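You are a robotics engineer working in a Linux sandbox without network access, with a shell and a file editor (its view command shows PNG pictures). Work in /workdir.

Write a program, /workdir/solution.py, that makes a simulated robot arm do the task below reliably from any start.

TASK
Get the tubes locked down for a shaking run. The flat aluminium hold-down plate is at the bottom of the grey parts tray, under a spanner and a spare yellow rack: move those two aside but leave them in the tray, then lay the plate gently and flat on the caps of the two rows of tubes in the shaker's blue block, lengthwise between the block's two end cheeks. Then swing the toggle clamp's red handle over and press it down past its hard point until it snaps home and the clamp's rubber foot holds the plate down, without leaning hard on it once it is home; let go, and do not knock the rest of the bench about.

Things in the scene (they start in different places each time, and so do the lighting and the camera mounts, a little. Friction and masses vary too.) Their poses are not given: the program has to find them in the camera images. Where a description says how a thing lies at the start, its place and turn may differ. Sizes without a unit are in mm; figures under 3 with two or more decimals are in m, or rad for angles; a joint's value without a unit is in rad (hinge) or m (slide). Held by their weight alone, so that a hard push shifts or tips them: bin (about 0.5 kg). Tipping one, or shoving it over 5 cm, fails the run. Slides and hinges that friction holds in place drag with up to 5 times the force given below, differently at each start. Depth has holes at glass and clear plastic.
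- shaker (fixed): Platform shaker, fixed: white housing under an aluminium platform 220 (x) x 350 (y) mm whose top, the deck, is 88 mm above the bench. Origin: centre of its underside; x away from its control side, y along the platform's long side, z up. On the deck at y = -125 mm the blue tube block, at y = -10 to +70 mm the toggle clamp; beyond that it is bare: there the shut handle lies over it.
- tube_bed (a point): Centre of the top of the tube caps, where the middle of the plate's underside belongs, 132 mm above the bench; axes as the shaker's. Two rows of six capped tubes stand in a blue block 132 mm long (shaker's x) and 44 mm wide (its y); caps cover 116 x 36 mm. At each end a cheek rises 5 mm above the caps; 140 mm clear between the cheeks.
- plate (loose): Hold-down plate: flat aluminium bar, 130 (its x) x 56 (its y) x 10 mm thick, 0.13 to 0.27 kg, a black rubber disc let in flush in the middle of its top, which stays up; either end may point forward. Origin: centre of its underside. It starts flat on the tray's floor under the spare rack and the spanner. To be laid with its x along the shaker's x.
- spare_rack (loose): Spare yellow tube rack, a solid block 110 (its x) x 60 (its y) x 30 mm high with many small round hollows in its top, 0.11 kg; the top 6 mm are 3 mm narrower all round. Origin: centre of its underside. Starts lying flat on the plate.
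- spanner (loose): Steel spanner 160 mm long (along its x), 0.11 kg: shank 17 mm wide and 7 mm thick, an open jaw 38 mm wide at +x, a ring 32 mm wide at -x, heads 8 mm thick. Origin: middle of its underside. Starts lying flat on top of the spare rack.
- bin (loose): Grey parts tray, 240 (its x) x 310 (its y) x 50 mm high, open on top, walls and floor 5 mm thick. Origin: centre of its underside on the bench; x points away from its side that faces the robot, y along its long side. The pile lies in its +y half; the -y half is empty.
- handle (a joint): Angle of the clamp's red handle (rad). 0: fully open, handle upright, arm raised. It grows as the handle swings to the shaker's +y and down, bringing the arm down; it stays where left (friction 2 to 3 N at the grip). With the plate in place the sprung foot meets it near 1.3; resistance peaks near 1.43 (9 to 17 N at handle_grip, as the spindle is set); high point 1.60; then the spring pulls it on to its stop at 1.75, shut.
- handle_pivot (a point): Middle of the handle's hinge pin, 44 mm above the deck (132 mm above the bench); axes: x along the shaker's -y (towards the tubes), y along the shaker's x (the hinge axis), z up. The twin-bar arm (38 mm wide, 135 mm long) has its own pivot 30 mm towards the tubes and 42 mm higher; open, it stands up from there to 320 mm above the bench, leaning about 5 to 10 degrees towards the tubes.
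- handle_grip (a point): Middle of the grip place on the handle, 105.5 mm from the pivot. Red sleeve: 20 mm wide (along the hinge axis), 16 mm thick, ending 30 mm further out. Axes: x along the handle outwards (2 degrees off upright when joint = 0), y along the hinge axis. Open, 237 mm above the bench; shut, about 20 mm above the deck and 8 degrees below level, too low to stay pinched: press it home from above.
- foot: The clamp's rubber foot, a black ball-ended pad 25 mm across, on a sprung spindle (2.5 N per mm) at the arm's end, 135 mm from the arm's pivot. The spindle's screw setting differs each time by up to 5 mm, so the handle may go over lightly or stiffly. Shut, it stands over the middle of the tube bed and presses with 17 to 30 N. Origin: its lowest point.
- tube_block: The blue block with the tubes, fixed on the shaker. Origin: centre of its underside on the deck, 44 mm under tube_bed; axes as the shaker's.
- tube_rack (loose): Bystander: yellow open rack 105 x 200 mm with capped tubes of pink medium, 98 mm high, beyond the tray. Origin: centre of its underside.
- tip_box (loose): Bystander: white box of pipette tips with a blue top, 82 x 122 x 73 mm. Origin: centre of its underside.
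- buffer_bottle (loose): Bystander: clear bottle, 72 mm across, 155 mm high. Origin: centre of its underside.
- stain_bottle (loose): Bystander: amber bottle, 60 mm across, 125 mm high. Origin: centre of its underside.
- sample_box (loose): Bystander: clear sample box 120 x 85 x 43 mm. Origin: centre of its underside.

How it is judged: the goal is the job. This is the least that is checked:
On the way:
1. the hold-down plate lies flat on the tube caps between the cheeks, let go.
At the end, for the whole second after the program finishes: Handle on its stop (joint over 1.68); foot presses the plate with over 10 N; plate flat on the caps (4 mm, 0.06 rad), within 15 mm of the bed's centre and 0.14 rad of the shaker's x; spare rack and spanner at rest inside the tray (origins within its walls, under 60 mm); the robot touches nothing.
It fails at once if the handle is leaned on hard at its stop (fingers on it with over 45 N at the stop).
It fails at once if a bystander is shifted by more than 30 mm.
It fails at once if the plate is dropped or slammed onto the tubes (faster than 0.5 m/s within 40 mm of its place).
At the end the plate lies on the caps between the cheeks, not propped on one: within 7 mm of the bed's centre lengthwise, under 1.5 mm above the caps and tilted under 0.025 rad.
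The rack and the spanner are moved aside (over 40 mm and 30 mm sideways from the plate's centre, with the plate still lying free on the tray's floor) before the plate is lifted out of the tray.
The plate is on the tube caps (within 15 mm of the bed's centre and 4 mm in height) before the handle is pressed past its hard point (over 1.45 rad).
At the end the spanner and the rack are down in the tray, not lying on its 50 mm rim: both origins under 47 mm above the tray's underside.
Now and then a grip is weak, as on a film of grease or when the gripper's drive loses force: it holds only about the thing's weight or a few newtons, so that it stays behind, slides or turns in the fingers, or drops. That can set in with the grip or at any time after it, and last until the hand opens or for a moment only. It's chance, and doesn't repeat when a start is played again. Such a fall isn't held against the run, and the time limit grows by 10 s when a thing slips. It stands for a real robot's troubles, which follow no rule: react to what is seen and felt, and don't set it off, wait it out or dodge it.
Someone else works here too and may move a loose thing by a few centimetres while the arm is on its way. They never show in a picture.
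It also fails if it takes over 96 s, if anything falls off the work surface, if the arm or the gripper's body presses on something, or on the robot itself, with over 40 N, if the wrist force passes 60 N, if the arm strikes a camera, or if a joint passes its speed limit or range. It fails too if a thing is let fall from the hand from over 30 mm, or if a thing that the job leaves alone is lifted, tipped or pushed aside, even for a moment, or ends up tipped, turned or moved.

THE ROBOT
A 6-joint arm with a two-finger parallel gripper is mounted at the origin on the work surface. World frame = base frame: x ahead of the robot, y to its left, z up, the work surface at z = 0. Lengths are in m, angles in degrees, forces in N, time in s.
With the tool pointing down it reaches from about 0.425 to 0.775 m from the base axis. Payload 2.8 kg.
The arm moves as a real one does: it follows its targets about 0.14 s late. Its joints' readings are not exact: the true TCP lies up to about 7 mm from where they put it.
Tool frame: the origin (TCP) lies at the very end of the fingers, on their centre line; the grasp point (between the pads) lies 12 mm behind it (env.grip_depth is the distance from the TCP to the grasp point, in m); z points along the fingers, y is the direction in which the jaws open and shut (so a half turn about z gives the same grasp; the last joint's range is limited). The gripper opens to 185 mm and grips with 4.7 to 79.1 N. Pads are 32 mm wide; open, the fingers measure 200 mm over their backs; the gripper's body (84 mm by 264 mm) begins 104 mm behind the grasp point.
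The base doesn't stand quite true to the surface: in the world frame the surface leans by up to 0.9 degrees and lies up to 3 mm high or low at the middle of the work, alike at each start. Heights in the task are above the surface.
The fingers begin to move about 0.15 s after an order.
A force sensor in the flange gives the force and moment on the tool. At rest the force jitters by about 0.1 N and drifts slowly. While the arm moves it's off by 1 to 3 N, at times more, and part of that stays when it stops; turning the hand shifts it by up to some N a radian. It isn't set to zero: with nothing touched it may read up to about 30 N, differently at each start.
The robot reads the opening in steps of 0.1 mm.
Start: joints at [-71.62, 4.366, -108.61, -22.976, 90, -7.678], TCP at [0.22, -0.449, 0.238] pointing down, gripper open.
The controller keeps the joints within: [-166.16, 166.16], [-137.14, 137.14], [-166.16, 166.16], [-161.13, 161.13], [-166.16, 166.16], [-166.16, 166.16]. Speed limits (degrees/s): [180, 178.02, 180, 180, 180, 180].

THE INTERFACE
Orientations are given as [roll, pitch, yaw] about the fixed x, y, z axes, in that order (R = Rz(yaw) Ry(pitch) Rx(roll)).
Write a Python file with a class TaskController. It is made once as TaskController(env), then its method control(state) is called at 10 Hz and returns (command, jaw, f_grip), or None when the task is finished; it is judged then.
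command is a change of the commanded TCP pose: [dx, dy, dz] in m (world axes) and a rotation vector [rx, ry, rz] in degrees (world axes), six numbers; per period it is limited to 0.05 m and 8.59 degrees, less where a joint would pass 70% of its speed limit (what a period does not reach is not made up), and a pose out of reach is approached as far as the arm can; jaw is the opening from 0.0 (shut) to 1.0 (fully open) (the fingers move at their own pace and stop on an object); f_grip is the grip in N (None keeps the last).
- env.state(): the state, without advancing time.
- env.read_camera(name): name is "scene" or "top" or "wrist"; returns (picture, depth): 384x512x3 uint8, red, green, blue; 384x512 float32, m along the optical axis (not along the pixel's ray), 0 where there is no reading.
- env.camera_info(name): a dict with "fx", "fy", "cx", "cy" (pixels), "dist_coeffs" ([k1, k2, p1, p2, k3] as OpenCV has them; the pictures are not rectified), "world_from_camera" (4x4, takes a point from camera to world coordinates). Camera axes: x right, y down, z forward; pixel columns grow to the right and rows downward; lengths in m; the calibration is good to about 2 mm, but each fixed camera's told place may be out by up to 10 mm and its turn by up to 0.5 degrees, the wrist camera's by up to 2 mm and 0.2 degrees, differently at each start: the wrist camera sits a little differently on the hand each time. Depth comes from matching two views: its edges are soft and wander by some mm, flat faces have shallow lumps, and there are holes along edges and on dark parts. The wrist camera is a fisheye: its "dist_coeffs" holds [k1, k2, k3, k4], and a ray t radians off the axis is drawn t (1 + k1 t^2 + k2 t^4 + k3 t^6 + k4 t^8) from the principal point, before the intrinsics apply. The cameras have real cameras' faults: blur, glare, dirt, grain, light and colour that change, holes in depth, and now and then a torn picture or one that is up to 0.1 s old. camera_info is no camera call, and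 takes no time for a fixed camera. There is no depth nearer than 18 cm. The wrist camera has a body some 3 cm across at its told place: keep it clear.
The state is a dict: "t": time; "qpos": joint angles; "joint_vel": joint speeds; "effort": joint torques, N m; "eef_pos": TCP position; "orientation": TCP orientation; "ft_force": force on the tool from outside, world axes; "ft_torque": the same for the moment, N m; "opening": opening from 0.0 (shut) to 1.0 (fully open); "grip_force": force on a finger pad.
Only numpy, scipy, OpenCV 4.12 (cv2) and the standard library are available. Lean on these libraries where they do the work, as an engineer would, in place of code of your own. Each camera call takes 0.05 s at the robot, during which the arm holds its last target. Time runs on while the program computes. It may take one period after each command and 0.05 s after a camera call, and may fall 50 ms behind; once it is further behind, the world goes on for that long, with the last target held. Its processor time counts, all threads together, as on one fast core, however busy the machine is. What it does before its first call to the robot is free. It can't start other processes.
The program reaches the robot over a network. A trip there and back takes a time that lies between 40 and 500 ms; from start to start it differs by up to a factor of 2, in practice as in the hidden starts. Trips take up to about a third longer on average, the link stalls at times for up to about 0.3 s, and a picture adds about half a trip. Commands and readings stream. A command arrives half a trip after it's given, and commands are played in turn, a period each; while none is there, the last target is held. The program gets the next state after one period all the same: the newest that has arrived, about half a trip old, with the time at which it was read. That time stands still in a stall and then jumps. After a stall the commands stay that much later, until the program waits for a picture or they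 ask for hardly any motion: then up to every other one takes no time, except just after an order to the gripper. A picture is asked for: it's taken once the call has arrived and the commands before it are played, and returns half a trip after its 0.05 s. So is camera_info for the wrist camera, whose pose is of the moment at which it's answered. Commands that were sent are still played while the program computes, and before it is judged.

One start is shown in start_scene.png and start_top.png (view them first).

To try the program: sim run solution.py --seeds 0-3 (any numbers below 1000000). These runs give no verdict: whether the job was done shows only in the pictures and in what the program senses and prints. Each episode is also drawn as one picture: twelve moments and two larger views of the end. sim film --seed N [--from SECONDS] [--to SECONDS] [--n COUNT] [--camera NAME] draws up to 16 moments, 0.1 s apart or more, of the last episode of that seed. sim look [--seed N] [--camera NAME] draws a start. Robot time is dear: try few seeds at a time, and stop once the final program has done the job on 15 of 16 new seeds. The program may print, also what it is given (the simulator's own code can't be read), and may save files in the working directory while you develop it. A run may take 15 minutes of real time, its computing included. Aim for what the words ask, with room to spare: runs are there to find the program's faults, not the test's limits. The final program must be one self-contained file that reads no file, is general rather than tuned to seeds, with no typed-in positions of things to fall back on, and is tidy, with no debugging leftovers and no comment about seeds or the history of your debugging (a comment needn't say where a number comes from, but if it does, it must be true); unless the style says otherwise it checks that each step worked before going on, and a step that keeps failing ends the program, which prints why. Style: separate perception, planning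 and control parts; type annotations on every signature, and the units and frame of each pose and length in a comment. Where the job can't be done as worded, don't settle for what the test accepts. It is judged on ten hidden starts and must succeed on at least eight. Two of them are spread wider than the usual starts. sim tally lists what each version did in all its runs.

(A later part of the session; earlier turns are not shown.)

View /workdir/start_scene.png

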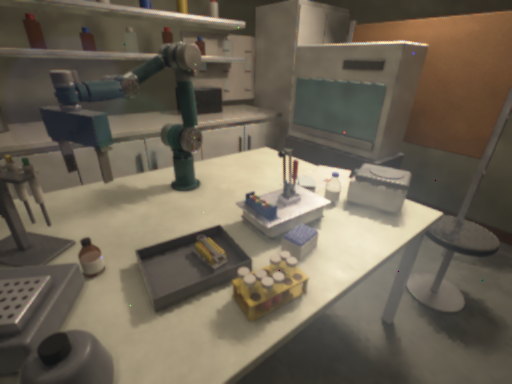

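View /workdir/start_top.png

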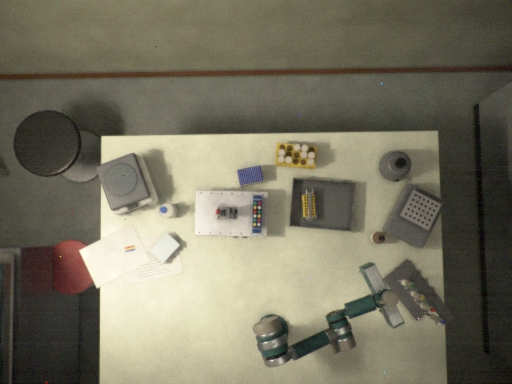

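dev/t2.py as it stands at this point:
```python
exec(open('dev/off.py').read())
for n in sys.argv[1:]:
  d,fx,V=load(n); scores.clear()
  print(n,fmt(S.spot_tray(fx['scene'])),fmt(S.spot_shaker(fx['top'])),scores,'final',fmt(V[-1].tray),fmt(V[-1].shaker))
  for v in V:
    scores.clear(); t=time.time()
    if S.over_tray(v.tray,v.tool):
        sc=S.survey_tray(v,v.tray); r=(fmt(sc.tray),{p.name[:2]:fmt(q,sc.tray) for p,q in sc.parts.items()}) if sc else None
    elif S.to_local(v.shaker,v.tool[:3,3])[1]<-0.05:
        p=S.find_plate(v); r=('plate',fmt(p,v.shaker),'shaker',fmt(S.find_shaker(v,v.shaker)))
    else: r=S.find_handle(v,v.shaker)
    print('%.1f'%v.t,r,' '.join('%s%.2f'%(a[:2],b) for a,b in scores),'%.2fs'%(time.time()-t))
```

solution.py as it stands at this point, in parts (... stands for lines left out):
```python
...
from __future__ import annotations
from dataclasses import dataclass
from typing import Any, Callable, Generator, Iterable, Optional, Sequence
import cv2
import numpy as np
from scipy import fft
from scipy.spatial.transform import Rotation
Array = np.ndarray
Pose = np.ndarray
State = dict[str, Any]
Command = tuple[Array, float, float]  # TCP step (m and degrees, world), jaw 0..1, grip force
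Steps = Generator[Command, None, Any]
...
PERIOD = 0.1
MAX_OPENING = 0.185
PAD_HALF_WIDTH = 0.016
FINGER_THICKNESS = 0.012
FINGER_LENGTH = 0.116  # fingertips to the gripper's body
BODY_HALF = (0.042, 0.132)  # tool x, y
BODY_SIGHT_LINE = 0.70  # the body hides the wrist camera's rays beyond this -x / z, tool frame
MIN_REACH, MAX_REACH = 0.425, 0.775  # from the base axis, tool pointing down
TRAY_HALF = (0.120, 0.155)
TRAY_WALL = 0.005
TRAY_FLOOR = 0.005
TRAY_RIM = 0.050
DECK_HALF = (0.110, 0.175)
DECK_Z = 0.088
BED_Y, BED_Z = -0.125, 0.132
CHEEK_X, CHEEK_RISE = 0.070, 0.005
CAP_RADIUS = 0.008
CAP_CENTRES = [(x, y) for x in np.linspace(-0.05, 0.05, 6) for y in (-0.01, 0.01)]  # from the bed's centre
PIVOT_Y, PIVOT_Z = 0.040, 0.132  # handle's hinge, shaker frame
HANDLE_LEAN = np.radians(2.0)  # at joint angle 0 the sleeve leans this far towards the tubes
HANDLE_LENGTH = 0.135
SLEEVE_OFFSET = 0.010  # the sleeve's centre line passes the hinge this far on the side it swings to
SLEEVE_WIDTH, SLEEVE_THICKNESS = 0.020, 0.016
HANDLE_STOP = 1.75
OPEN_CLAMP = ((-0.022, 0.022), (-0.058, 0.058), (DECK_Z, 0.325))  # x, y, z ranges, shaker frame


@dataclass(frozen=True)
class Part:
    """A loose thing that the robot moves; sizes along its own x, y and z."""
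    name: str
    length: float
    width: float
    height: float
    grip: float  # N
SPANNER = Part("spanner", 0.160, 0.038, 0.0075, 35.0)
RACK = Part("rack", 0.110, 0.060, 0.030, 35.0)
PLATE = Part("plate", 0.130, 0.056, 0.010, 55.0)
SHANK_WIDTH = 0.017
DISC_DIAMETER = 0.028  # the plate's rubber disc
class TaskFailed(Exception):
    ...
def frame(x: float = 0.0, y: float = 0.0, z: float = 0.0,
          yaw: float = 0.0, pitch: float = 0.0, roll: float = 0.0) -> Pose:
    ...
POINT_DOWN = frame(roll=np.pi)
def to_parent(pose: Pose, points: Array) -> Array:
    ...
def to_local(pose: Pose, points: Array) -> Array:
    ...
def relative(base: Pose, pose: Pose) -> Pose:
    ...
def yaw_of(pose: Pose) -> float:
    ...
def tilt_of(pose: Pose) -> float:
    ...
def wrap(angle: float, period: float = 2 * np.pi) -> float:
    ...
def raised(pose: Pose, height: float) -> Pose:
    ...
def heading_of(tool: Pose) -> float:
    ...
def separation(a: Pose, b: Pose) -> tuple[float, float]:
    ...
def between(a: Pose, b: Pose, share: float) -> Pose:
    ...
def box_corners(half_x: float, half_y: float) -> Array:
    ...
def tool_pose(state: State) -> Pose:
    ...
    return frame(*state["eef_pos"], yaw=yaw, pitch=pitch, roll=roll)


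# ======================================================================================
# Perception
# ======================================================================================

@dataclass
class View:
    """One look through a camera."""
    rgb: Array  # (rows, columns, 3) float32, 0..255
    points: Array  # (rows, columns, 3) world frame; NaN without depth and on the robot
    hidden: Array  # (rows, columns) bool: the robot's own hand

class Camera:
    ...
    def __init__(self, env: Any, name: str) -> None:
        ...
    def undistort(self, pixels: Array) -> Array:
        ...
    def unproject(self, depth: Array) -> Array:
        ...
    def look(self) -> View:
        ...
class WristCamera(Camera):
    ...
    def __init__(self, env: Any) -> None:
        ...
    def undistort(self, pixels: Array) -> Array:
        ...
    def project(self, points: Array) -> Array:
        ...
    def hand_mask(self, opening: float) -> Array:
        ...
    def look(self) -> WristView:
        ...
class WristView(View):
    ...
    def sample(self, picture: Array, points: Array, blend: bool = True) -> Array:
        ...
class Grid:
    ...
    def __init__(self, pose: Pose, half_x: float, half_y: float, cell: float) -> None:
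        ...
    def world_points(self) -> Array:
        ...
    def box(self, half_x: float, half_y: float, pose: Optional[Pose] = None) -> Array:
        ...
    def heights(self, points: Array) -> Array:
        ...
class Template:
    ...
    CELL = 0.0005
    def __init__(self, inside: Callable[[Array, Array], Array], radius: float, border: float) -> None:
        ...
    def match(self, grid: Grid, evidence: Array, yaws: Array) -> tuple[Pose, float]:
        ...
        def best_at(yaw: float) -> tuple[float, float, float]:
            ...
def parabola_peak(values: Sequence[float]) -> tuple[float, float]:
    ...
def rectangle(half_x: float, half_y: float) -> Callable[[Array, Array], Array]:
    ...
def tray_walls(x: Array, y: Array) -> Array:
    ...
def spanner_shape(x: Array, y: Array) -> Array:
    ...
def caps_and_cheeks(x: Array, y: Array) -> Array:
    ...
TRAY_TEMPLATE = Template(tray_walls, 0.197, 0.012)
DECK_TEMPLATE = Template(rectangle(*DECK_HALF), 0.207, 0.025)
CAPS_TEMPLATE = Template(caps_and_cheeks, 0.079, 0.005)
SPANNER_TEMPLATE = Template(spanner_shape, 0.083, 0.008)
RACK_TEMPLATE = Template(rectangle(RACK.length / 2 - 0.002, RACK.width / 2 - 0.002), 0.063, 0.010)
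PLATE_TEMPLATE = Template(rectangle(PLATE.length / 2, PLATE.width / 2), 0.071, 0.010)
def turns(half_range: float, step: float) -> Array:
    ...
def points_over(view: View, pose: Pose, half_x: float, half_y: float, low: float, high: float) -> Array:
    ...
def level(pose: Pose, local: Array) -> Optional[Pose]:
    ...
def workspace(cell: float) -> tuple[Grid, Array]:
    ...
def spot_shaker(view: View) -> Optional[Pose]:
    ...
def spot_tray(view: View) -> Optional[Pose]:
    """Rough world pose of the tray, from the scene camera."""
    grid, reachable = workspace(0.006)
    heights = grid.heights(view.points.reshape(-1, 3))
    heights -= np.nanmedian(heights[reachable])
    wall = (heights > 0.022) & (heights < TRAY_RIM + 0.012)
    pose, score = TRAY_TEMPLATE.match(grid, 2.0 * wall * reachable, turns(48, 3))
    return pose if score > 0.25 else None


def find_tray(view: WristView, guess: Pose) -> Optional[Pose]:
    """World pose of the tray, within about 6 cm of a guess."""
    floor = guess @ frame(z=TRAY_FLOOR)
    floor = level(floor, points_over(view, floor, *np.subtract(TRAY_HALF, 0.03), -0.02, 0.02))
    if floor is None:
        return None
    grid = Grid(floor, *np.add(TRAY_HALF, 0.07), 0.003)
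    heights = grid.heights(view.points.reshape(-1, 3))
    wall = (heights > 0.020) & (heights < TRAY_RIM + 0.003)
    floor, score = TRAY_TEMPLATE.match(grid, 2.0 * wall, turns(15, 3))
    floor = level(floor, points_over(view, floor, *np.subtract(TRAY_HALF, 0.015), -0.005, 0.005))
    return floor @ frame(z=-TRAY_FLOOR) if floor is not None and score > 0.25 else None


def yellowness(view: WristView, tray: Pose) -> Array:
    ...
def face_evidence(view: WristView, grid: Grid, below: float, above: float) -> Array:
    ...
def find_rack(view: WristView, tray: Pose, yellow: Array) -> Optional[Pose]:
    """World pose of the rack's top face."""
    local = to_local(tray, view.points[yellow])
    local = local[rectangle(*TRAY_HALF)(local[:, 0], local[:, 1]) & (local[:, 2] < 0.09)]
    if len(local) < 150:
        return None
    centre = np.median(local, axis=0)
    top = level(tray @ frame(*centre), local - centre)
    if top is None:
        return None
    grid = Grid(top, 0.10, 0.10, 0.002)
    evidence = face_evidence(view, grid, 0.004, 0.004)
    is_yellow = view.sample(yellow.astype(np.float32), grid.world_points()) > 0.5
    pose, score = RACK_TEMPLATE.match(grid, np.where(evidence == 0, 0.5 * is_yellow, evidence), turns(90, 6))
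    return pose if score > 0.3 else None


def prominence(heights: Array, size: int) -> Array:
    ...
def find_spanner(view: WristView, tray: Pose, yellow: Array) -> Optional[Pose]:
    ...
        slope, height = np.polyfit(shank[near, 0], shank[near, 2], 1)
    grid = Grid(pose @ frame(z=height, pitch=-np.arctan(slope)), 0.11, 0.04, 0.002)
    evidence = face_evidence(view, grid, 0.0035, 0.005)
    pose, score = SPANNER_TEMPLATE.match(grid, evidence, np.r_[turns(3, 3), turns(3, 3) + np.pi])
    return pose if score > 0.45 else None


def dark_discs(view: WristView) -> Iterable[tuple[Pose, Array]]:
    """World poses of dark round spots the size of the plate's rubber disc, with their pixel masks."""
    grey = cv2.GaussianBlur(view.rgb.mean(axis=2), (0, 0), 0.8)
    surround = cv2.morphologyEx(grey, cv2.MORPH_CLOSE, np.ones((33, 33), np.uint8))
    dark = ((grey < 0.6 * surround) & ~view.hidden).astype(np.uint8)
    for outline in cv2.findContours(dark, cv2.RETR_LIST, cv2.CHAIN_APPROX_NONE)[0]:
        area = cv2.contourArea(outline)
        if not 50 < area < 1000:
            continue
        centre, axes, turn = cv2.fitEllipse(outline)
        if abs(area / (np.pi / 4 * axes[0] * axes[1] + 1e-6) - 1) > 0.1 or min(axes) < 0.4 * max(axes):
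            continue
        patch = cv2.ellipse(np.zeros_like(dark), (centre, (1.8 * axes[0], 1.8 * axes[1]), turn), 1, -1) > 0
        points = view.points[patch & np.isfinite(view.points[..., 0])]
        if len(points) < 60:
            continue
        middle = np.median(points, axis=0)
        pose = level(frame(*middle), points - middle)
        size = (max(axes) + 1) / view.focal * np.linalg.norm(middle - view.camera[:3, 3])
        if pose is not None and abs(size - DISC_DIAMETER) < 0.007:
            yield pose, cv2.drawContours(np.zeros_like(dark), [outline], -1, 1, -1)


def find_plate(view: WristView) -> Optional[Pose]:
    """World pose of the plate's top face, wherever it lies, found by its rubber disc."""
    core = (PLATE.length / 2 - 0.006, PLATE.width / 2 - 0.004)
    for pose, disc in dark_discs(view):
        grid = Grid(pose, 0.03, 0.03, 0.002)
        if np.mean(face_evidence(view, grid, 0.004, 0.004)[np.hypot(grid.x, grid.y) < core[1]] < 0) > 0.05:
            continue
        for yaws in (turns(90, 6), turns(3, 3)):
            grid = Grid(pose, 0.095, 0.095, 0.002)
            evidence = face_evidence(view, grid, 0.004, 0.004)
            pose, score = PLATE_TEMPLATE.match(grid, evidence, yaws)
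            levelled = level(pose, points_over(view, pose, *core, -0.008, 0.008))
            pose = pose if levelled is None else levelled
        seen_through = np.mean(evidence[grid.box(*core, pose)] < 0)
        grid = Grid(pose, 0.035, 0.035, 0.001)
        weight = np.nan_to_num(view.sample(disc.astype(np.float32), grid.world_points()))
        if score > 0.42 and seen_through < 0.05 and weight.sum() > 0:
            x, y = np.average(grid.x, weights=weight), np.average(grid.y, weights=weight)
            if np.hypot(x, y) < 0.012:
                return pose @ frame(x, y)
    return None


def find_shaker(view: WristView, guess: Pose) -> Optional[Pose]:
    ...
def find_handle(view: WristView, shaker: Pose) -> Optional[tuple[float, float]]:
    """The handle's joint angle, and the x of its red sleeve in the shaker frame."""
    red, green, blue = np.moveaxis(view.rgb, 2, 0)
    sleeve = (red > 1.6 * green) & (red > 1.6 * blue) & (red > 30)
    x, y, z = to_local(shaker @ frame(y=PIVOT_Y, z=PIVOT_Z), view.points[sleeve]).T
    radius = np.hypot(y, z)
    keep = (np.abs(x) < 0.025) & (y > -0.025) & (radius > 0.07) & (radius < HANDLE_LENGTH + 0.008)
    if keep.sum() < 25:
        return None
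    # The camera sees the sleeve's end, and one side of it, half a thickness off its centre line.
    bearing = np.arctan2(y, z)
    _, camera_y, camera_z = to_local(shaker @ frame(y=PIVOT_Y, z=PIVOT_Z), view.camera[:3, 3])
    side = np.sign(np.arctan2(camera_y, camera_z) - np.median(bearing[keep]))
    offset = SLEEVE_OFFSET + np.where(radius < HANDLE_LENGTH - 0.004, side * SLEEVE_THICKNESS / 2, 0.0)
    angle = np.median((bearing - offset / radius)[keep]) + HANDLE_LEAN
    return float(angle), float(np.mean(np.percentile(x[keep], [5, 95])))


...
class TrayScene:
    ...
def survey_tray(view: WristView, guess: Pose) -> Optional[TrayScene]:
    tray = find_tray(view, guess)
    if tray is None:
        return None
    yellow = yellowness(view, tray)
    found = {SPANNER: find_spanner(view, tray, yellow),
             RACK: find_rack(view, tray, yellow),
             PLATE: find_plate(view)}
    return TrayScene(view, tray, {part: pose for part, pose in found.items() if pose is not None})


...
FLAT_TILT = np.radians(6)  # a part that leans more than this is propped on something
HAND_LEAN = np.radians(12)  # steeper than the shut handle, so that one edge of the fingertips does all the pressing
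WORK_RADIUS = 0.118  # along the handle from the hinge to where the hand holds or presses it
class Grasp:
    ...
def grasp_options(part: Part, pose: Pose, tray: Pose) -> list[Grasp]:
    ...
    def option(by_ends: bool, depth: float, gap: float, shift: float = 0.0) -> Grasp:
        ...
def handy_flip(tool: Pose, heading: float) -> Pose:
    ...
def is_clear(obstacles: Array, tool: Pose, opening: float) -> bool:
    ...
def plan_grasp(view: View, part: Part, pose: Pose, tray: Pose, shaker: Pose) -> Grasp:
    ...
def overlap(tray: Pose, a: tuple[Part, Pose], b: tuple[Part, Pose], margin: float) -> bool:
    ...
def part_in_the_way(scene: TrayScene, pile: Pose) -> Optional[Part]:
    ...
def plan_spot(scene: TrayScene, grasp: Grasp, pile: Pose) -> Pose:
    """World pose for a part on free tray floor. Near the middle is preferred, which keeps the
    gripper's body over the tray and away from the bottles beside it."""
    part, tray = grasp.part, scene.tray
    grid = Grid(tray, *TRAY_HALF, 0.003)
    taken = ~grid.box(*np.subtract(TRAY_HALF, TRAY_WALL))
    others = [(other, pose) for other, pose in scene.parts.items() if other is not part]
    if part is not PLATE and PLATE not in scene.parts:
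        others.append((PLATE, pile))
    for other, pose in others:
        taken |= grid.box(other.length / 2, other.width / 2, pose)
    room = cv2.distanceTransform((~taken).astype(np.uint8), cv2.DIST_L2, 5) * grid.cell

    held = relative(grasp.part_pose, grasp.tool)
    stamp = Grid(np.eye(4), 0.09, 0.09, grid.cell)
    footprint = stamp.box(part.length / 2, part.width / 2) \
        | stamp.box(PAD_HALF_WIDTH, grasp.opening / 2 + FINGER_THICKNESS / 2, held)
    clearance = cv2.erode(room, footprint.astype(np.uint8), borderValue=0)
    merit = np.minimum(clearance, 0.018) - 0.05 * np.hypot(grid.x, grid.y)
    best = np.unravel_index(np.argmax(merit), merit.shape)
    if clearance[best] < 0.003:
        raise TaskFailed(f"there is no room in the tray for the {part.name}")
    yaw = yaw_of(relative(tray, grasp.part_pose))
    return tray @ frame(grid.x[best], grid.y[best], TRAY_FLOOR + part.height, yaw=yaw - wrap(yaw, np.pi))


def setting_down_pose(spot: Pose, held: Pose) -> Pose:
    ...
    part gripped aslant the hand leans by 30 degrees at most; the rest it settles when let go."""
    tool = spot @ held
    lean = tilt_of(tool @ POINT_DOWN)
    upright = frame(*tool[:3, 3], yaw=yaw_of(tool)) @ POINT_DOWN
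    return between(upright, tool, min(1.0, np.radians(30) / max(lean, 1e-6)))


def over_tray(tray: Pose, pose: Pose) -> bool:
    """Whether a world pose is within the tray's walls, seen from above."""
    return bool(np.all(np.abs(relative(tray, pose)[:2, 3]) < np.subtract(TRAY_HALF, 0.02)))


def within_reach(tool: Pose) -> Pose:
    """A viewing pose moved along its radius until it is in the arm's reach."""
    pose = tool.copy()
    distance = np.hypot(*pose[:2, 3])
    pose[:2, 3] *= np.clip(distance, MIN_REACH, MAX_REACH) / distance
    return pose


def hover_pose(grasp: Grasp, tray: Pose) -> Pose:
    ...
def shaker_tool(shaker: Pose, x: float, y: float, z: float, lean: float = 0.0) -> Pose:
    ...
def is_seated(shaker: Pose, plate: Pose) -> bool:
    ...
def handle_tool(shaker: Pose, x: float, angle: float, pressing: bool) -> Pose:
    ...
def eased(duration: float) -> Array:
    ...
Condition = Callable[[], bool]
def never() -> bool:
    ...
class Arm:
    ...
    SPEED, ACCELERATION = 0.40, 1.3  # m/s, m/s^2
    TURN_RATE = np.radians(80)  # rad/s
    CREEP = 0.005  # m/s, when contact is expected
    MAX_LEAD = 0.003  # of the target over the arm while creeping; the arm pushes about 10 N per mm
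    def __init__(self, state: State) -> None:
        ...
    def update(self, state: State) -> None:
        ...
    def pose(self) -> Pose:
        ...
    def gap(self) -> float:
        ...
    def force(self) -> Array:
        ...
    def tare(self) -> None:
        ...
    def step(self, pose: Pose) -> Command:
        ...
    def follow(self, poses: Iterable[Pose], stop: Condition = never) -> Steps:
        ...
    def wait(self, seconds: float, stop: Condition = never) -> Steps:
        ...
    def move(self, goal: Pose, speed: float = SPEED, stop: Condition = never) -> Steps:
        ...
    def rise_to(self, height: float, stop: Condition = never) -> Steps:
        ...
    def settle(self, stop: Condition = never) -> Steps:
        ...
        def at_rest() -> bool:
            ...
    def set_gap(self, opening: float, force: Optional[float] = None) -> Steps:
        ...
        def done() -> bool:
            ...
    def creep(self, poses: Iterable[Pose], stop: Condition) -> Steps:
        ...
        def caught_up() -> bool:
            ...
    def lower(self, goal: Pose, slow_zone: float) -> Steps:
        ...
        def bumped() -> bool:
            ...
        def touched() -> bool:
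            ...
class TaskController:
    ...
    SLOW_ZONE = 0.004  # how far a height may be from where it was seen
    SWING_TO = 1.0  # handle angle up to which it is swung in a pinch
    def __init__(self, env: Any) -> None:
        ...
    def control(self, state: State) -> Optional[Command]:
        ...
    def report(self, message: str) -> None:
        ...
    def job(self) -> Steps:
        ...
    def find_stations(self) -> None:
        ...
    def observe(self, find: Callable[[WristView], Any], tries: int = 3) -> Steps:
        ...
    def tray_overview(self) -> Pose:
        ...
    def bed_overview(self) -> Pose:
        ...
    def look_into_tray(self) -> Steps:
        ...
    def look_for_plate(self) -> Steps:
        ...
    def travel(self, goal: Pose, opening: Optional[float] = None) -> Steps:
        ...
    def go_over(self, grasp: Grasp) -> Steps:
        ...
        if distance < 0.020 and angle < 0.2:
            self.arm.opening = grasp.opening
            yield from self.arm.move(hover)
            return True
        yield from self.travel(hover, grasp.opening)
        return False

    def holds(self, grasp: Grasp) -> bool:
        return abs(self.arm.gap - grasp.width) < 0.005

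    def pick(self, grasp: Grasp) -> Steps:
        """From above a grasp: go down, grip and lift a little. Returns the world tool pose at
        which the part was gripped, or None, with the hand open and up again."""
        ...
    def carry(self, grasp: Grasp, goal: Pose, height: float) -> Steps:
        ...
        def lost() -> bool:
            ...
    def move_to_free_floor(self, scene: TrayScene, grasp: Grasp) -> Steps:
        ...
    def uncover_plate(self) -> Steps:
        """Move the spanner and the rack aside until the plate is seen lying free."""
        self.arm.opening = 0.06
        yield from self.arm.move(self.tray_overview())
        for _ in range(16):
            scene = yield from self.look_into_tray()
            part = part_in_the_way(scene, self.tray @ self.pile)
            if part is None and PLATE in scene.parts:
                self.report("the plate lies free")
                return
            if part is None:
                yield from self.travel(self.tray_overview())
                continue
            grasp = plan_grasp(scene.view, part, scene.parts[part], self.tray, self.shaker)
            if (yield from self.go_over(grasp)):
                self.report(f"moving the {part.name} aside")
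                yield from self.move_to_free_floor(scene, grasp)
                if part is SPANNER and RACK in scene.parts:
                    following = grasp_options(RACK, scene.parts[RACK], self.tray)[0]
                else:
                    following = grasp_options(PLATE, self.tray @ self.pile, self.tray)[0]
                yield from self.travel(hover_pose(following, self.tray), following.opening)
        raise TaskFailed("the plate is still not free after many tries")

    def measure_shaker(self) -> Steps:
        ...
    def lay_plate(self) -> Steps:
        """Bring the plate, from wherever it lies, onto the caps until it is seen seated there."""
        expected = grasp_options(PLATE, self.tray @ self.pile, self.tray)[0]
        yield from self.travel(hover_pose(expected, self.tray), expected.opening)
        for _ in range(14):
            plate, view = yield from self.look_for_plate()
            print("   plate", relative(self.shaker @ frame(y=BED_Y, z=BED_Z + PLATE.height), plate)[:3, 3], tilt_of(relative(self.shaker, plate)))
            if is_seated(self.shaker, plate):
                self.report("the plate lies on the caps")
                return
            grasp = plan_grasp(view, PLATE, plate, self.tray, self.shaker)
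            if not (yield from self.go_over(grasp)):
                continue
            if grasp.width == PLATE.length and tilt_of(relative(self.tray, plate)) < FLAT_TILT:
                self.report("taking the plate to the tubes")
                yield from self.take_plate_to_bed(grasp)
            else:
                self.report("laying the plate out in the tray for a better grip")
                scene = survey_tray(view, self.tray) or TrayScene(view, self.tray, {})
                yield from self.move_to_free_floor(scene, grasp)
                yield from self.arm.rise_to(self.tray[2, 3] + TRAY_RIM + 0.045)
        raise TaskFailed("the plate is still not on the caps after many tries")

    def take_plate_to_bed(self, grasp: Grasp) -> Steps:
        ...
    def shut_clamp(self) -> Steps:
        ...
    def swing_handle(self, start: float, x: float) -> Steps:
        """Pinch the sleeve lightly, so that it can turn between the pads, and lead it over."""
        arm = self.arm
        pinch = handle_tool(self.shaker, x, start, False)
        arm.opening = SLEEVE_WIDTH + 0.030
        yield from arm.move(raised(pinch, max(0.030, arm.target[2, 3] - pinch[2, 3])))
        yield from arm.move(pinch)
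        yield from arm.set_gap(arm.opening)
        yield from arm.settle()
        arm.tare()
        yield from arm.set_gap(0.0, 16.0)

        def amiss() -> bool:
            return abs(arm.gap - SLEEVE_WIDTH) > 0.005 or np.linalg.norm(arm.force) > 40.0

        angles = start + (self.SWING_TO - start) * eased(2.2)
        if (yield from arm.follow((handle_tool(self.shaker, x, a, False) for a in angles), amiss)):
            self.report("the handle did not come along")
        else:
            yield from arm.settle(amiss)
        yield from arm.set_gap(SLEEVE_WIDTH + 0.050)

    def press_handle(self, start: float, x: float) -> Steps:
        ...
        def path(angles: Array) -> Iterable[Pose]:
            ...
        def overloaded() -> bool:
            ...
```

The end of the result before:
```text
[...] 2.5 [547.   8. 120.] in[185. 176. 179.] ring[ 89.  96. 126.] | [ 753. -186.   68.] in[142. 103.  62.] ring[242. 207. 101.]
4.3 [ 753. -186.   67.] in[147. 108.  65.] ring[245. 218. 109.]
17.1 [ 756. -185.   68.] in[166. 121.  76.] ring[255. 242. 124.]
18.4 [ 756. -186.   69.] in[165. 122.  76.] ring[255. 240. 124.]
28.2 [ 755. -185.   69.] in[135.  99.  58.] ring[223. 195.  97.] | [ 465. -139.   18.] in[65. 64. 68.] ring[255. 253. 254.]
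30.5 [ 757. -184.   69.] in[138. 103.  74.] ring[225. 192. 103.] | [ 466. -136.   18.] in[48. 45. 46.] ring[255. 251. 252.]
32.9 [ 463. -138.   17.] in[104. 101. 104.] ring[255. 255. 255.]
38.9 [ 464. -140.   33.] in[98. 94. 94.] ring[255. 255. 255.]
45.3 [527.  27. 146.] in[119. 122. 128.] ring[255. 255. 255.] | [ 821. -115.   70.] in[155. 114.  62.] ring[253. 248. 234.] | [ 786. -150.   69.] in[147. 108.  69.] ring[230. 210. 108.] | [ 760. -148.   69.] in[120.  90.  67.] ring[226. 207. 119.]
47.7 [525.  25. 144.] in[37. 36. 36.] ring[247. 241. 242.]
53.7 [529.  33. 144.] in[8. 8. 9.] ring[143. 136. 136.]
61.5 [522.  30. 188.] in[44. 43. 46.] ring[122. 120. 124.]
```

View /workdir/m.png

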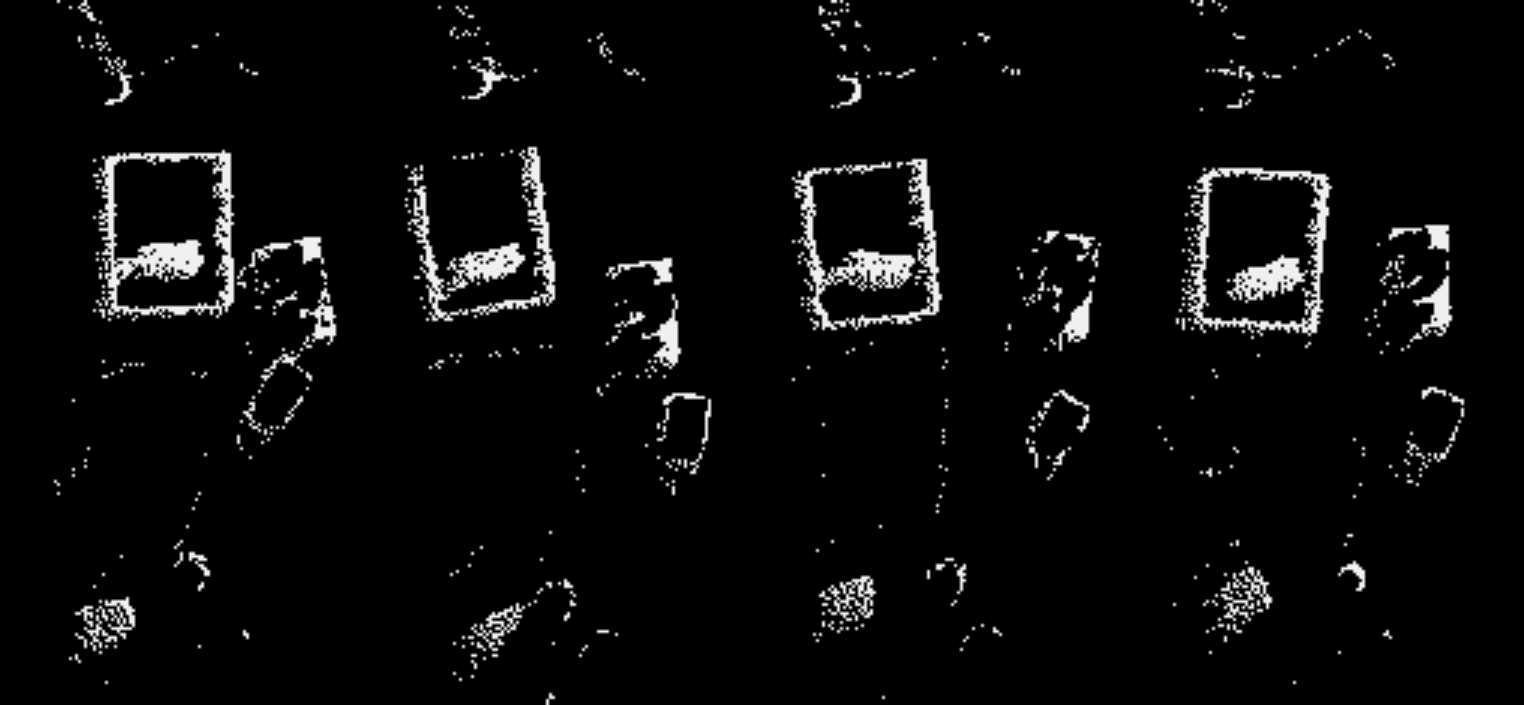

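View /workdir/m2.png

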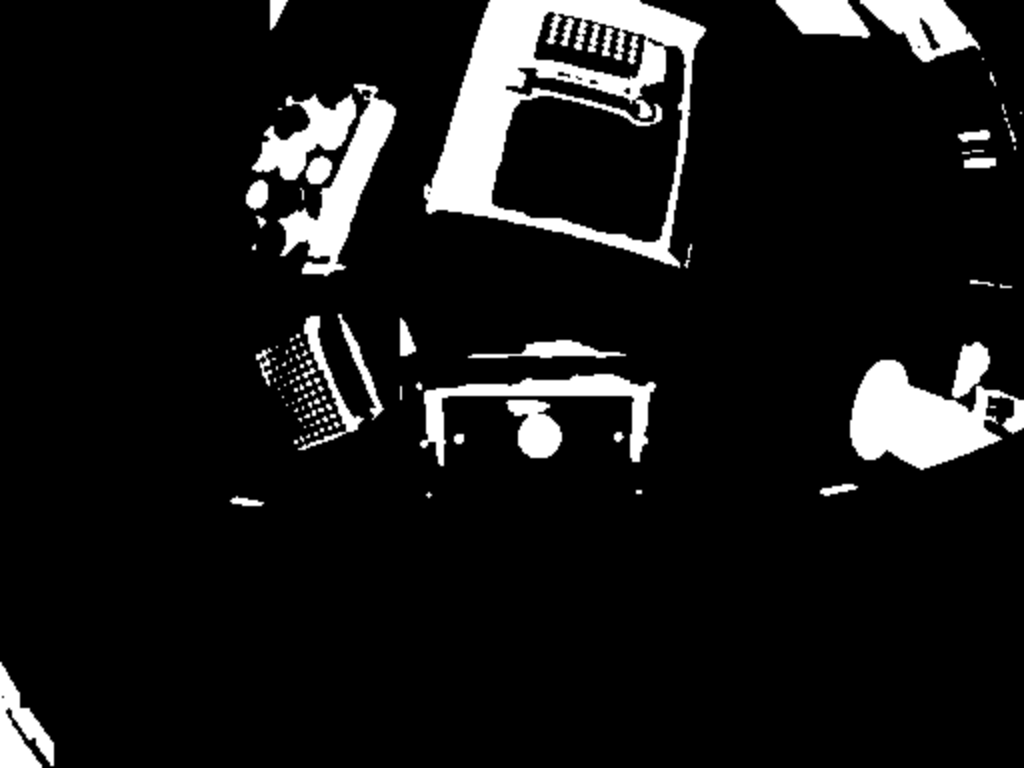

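```bash
cd /workdir; python3 - <<'E'
exec(open('dev/ed.py').read())
block("def dark_discs","def find_plate",'''def dark_discs(view: WristView) -> Iterable[tuple[Pose, Array]]:
    """World poses of colourless dark spots like the plate's rubber disc, with their pixel masks.
    Several darkness levels are tried, as the metal may glare or mirror the dark hand."""
    grey = cv2.GaussianBlur(view.rgb.mean(axis=2), (0, 0), 0.8)
    surround = cv2.morphologyEx(grey, cv2.MORPH_CLOSE, np.ones((33, 33), np.uint8))
    tried = np.zeros(grey.shape, bool)
    for darkness in (0.55, 0.4, 0.25, 0.72):
        dark = ((grey < darkness * surround) & ~view.hidden).astype(np.uint8)
        for outline in cv2.findContours(dark, cv2.RETR_LIST, cv2.CHAIN_APPROX_NONE)[0]:
            area = cv2.contourArea(outline)
            if not 50 < area < 1000:
                continue
            centre, axes, turn = cv2.fitEllipse(outline)
            if abs(area / (np.pi / 4 * axes[0] * axes[1] + 1e-6) - 1) > 0.05 or min(axes) < 0.4 * max(axes):
                continue
            disc = cv2.drawContours(np.zeros_like(dark), [outline], -1, 1, -1) > 0
            patch = cv2.ellipse(np.zeros_like(dark), (centre, (1.8 * axes[0], 1.8 * axes[1]), turn), 1, -1) > 0
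            inner, outer = view.rgb[disc].mean(axis=0), view.rgb[patch & ~disc].mean(axis=0)
            colourless = all(colour.min() + 8 > 0.68 * colour.max() for colour in (inner, outer))
            points = view.points[patch]
            points = points[np.isfinite(points[:, 0])]
            if tried[disc].any() or not colourless or inner.sum() > 0.75 * outer.sum() or len(points) < 60:
                continue
            middle = np.median(points, axis=0)
            pose = level(frame(*middle), points - middle)
            size = (max(axes) + 1) / view.focal * np.linalg.norm(middle - view.camera[:3, 3])
            if pose is not None and abs(size - DISC_DIAMETER) < 0.006:
                tried |= disc
                yield pose, disc


''')
rep("if score > 0.42 and seen_through","if score > 0.5 and seen_through")
rep("""turns(90, 6))
    return pose if score > 0.3 else None""","""turns(90, 6))
    return pose if score > 0.45 else None""")
rep("""turns(48, 3))
    return pose if score > 0.25""","""turns(48, 3))
    return pose if score > 0.2""")
rep("floor is not None and score > 0.25","floor is not None and score > 0.36")
rep("""    return TrayScene(view, tray, {part: pose for part, pose in found.items() if pose is not None})""",
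"""    return TrayScene(view, tray, {part: pose for part, pose in found.items()
                                  if pose is not None and over_tray(tray, pose)})""")
i=s.index("def over_tray"); j=s.index("def within_reach"); f=s[i:j]; s=s[:i]+s[j:]
rep("@dataclass\nclass TrayScene",f+"@dataclass\nclass TrayScene")
block("    red, green, blue = np.moveaxis(view.rgb, 2, 0)\n    sleeve","    if keep.sum() < 25",'''    red, green, _ = np.moveaxis(cv2.blur(view.rgb, (3, 3)), 2, 0)
    x, y, z = to_local(shaker @ frame(y=PIVOT_Y, z=PIVOT_Z), view.points[red > 1.2 * green]).T
    radius = np.hypot(y, z)
    keep = (np.abs(x) < 0.020) & (y > -0.012) & (z > DECK_Z - PIVOT_Z + 0.008) \\
        & (radius > 0.07) & (radius < HANDLE_LENGTH + 0.008)
''')
rep("""    return float(angle), float(np.mean(np.percentile(x[keep], [5, 95])))""",
"""    return float(angle), float(np.clip(np.mean(np.percentile(x[keep], [3, 97])), -0.004, 0.004))""")
rep("""        taken |= grid.box(other.length / 2, other.width / 2, pose)
""","""        taken |= grid.box(other.length / 2, other.width / 2, pose)
    standing = (grid.heights(scene.view.points.reshape(-1, 3)) > TRAY_FLOOR + 0.005).astype(np.uint8)
    taken |= (cv2.morphologyEx(standing, cv2.MORPH_OPEN, np.ones((3, 3), np.uint8)) > 0) \\
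        & ~grid.box(part.length / 2 + 0.006, part.width / 2 + 0.006, grasp.part_pose)
""")
rep("""                if part is SPANNER and RACK in scene.parts:
                    following = grasp_options(RACK, scene.parts[RACK], self.tray)[0]
                else:
                    following = grasp_options(PLATE, self.tray @ self.pile, self.tray)[0]
                yield from self.travel(hover_pose(following, self.tray), following.opening)
""","""                yield from self.go_over_pile()
""")
rep("""        expected = grasp_options(PLATE, self.tray @ self.pile, self.tray)[0]
        yield from self.travel(hover_pose(expected, self.tray), expected.opening)
""","""        yield from self.go_over_pile()
""")
rep("""    def holds(self""",'''    def go_over_pile(self) -> Steps:
        """Move above the plate's place in the tray, ready to take it, or the rack on it, by its ends."""
        grasp = grasp_options(PLATE, self.tray @ self.pile, self.tray)[0]
        yield from self.travel(hover_pose(grasp, self.tray), grasp.opening)

    def holds(self''')
rep("""        yield from arm.set_gap(0.0, 16.0)

        def amiss""","""        yield from arm.set_gap(0.0, 7.0)
        for _ in range(3):  # centre the hand on the sleeve by feel before gripping harder
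            push = arm.force @ self.shaker[:3, 0]
            if abs(push) < 5.0:
                break
            x += np.sign(push) * (0.0007 + np.clip(arm.gap - SLEEVE_WIDTH, 0.0, 0.008) / 2)
            yield from arm.move(handle_tool(self.shaker, x, start, False))
            yield from arm.wait(0.5)
        arm.grip_force = 16.0

        def amiss""")
save()
E
python3 dev/t2.py 9549 7486 9295 7465 | sed -E "s/'sp': '[^']*',? ?//"
```

```text
9549 (559.1 -239.9 0.0 yaw -1.7 tilt 0.0) (525.8 203.2 0.0 yaw 13.4 tilt 0.0) [('TRAY', 0.45), ('DECK', 0.78)] final (562.5 -239.7 2.3 yaw -1.2 tilt 1.1) (538.3 189.2 1.9 yaw 10.6 tilt 1.1)
3.2 ('(559.4 -239.7 2.2 yaw -1.2 tilt 1.0)', {'ra': '(-2.0 55.3 45.3 yaw 0.2 tilt 0.6)'}) TR0.53 SP0.61 SP0.67 RA0.63 0.37s
5.1 ('(559.3 -239.6 1.5 yaw -1.3 tilt 0.9)', {}) TR0.51 SP0.45 SP0.61 RA0.36 0.35s
16.6 ('(562.3 -239.7 2.3 yaw -1.1 tilt 1.1)', {'ra': '(-1.2 54.3 45.2 yaw -0.5 tilt 0.1)'}) TR0.54 SP0.78 SP0.80 RA0.88 0.34s
25.8 ('(562.5 -239.7 2.3 yaw -1.2 tilt 1.1)', {'ra': '(5.9 -80.4 35.2 yaw 0.2 tilt 0.1)', 'pl': '(2.0 51.8 15.2 yaw 1.6 tilt 0.2)'}) TR0.57 SP0.80 SP0.80 RA0.88 PL0.93 PL0.93 0.38s
28.5 ('plate', '(-50.1 -388.2 17.0 yaw -13.4 tilt 0.9)', 'shaker', '(538.3 189.2 1.9 yaw 10.6 tilt 1.1)') PL0.90 PL0.90 CA0.65 0.18s
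31.1 ('(562.0 -239.9 1.7 yaw -1.3 tilt 1.0)', {'ra': '(6.5 -80.1 35.2 yaw 0.4 tilt 0.1)', 'pl': '(1.9 51.8 15.2 yaw 0.8 tilt 0.1)'}) TR0.54 SP0.79 SP0.79 RA0.87 PL0.90 PL0.91 0.43s
37.0 None TR0.29 0.10s
44.0 ('plate', '(0.9 -126.3 142.0 yaw 0.5 tilt 0.1)', 'shaker', 'None') PL0.86 PL0.85 CA0.12 0.18s
44.5 ('plate', '(0.9 -126.3 142.4 yaw 0.2 tilt 0.1)', 'shaker', 'None') PL0.85 PL0.85 CA0.12 0.17s
45.9 ('plate', '(1.2 -125.9 142.8 yaw 0.7 tilt 0.1)', 'shaker', 'None') PL0.85 PL0.85 CA0.12 0.18s
48.1 (0.11427606473947088, 0.0010595580222449385)  0.01s
48.5 (0.11333936567400824, 0.0004419535544865627)  0.01s
52.5 (0.11498877580411557, 0.0014243418658818935)  0.01s
56.4 (0.1176528852669986, 0.0014523651101217014)  0.01s
60.1 (0.12202276180961777, 0.0012510456914211626)  0.01s
64.0 (0.11872687915952004, 0.0014980277609725695)  0.01s
67.8 (0.11948163776883491, 0.001221245470400212)  0.01s
71.8 (0.1199942650057485, 0.001306489771347227)  0.01s
7486 (428.6 -241.6 0.0 yaw -7.7 tilt 0.0) (521.2 151.4 0.0 yaw -11.1 tilt 0.0) [('TRAY', 0.31), ('DECK', 0.85)] final (434.7 -247.4 3.3 yaw -7.4 tilt 0.9) (512.8 148.4 4.0 yaw -9.4 tilt 0.9)
2.7 ('(431.8 -250.0 4.3 yaw -7.3 tilt 1.0)', {'ra': '(-9.9 67.9 44.7 yaw -7.6 tilt 0.3)'}) TR0.49 SP0.63 SP0.70 RA0.63 0.37s
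4.6 ('(432.4 -248.5 2.7 yaw -7.4 tilt 1.0)', {}) TR0.50 SP0.53 SP0.62 RA0.35 0.34s
17.8 ('(435.3 -247.6 3.2 yaw -7.5 tilt 0.9)', {'ra': '(-8.1 65.2 44.8 yaw -6.9 tilt 0.3)'}) TR0.56 SP0.80 SP0.80 RA0.80 0.38s
19.4 ('(434.7 -247.9 3.3 yaw -7.3 tilt 0.9)', {'ra': '(-8.8 65.9 44.8 yaw -6.7 tilt 0.3)'}) TR0.54 SP0.80 SP0.79 RA0.89 0.39s
28.7 ('(434.7 -247.4 3.3 yaw -7.4 tilt 0.9)', {'ra': '(4.2 -79.0 34.9 yaw -0.4 tilt 0.0)', 'pl': '(-8.5 64.4 15.1 yaw -10.2 tilt 0.2)'}) TR0.55 SP0.79 SP0.80 RA0.89 PL0.93 PL0.92 0.42s
31.2 ('plate', '(-19.6 -340.8 18.9 yaw -6.5 tilt 0.8)', 'shaker', '(512.8 148.4 4.0 yaw -9.4 tilt 0.9)') PL0.91 PL0.91 CA0.64 0.18s
33.7 ('(434.4 -247.7 2.9 yaw -7.5 tilt 0.9)', {'ra': '(3.8 -79.1 34.9 yaw -0.4 tilt 0.2)', 'pl': '(-8.5 64.4 15.0 yaw -10.2 tilt 0.1)'}) TR0.55 SP0.80 SP0.79 RA0.90 PL0.93 PL0.93 0.41s
40.1 None TR0.23 0.08s
47.3 ('plate', '(1.2 -125.7 141.8 yaw 0.6 tilt 0.1)', 'shaker', 'None') PL0.85 PL0.84 CA0.13 0.10s
49.6 (0.07279439362626301, -0.0013919821794541511)  0.00s
55.6 (0.9777530004555774, -0.0017877583040869687)  0.00s
64.0 (1.7448574621797734, -0.0023870292970379937)  0.00s
9295 (438.9 -218.4 0.0 yaw -5.9 tilt 0.0) (487.0 136.9 0.0 yaw 1.4 tilt 0.0) [('TRAY', 0.39), ('DECK', 0.83)] final (445.3 -220.8 1.0 yaw -5.5 tilt 1.1) (495.6 144.5 2.0 yaw 1.9 tilt 1.2)
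2.8 ('(444.1 -221.1 1.3 yaw -5.5 tilt 0.9)', {'ra': '(8.7 54.7 45.1 yaw 12.2 tilt 0.1)'}) TR0.53 SP0.61 SP0.71 RA0.61 0.32s
4.4 ('(444.3 -220.9 0.7 yaw -5.5 tilt 0.9)', {}) TR0.45 SP0.50 SP0.62 RA0.37 0.42s
16.1 ('(445.3 -220.8 1.0 yaw -5.5 tilt 1.1)', {'ra': '(8.6 53.8 45.3 yaw 10.6 tilt 0.4)'}) TR0.50 SP0.78 SP0.80 RA0.81 0.38s
18.4 ('plate', 'None', 'shaker', '(495.6 144.5 2.0 yaw 1.9 tilt 1.2)') CA0.64 0.15s
21.4 ('plate', 'None', 'shaker', 'None') CA0.04 0.11s
21.9 ('plate', 'None', 'shaker', 'None') CA0.04 0.12s
26.2 ('plate', 'None', 'shaker', '(494.2 144.7 2.0 yaw 2.3 tilt 1.1)') CA0.61 0.16s
26.5 ('plate', 'None', 'shaker', '(494.4 144.6 2.0 yaw 2.2 tilt 1.1)') CA0.61 0.14s
7465 (456.5 -208.1 0.0 yaw 3.5 tilt 0.0) (549.9 149.4 0.0 yaw -10.9 tilt 0.0) [('TRAY', 0.46), ('DECK', 0.84)] final (467.5 -208.7 2.8 yaw 4.3 tilt 1.2) (550.2 146.9 3.6 yaw -10.8 tilt 1.2)
2.5 ('(465.0 -210.9 3.2 yaw 4.2 tilt 0.9)', {'ra': '(7.1 63.3 45.1 yaw -22.3 tilt 0.4)'}) TR0.55 SP0.61 SP0.73 RA0.67 0.38s
4.3 ('(465.3 -209.8 1.9 yaw 4.2 tilt 0.9)', {}) TR0.50 SP0.56 SP0.63 RA0.38 0.41s
17.1 ('(467.8 -209.1 2.0 yaw 4.2 tilt 1.2)', {'ra': '(11.0 61.3 45.1 yaw -22.2 tilt 0.1)'}) TR0.62 SP0.79 SP0.79 RA0.78 0.28s
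18.4 ('(467.5 -209.1 2.7 yaw 4.2 tilt 1.2)', {'ra': '(10.3 61.6 45.1 yaw -21.6 tilt 0.2)'}) TR0.60 SP0.77 SP0.76 RA0.86 0.28s
28.2 ('(467.5 -208.7 2.8 yaw 4.3 tilt 1.2)', {'ra': '(5.3 -97.7 35.1 yaw 0.3 tilt 0.2)', 'pl': '(2.5 70.8 15.2 yaw -14.4 tilt 0.0)'}) TR0.59 SP0.81 SP0.80 RA0.89 PL0.91 PL0.91 0.28s
30.5 ('plate', '(-28.5 -296.2 17.5 yaw 1.1 tilt 1.1)', 'shaker', '(550.2 146.9 3.6 yaw -10.8 tilt 1.2)') PL0.86 PL0.85 CA0.60 0.13s
32.9 ('(467.4 -208.6 2.2 yaw 4.3 tilt 1.1)', {'ra': '(4.5 -97.4 35.1 yaw -0.2 tilt 0.4)', 'pl': '(2.3 70.6 15.3 yaw -14.1 tilt 0.1)'}) TR0.61 SP0.80 SP0.80 RA0.83 PL0.82 PL0.82 0.33s
38.9 None TR0.28 0.08s
45.3 ('plate', '(1.1 -125.8 142.2 yaw -0.4 tilt 0.1)', 'shaker', 'None') PL0.74 PL0.74 CA0.12 0.13s
47.7 (0.024632779751885166, 0.0003853658038980388)  0.00s
53.7 (0.9906431476560089, 0.0001408641819326444)  0.00s
61.5 (1.7414953423441002, -0.0003372728820560181)  0.01s
```

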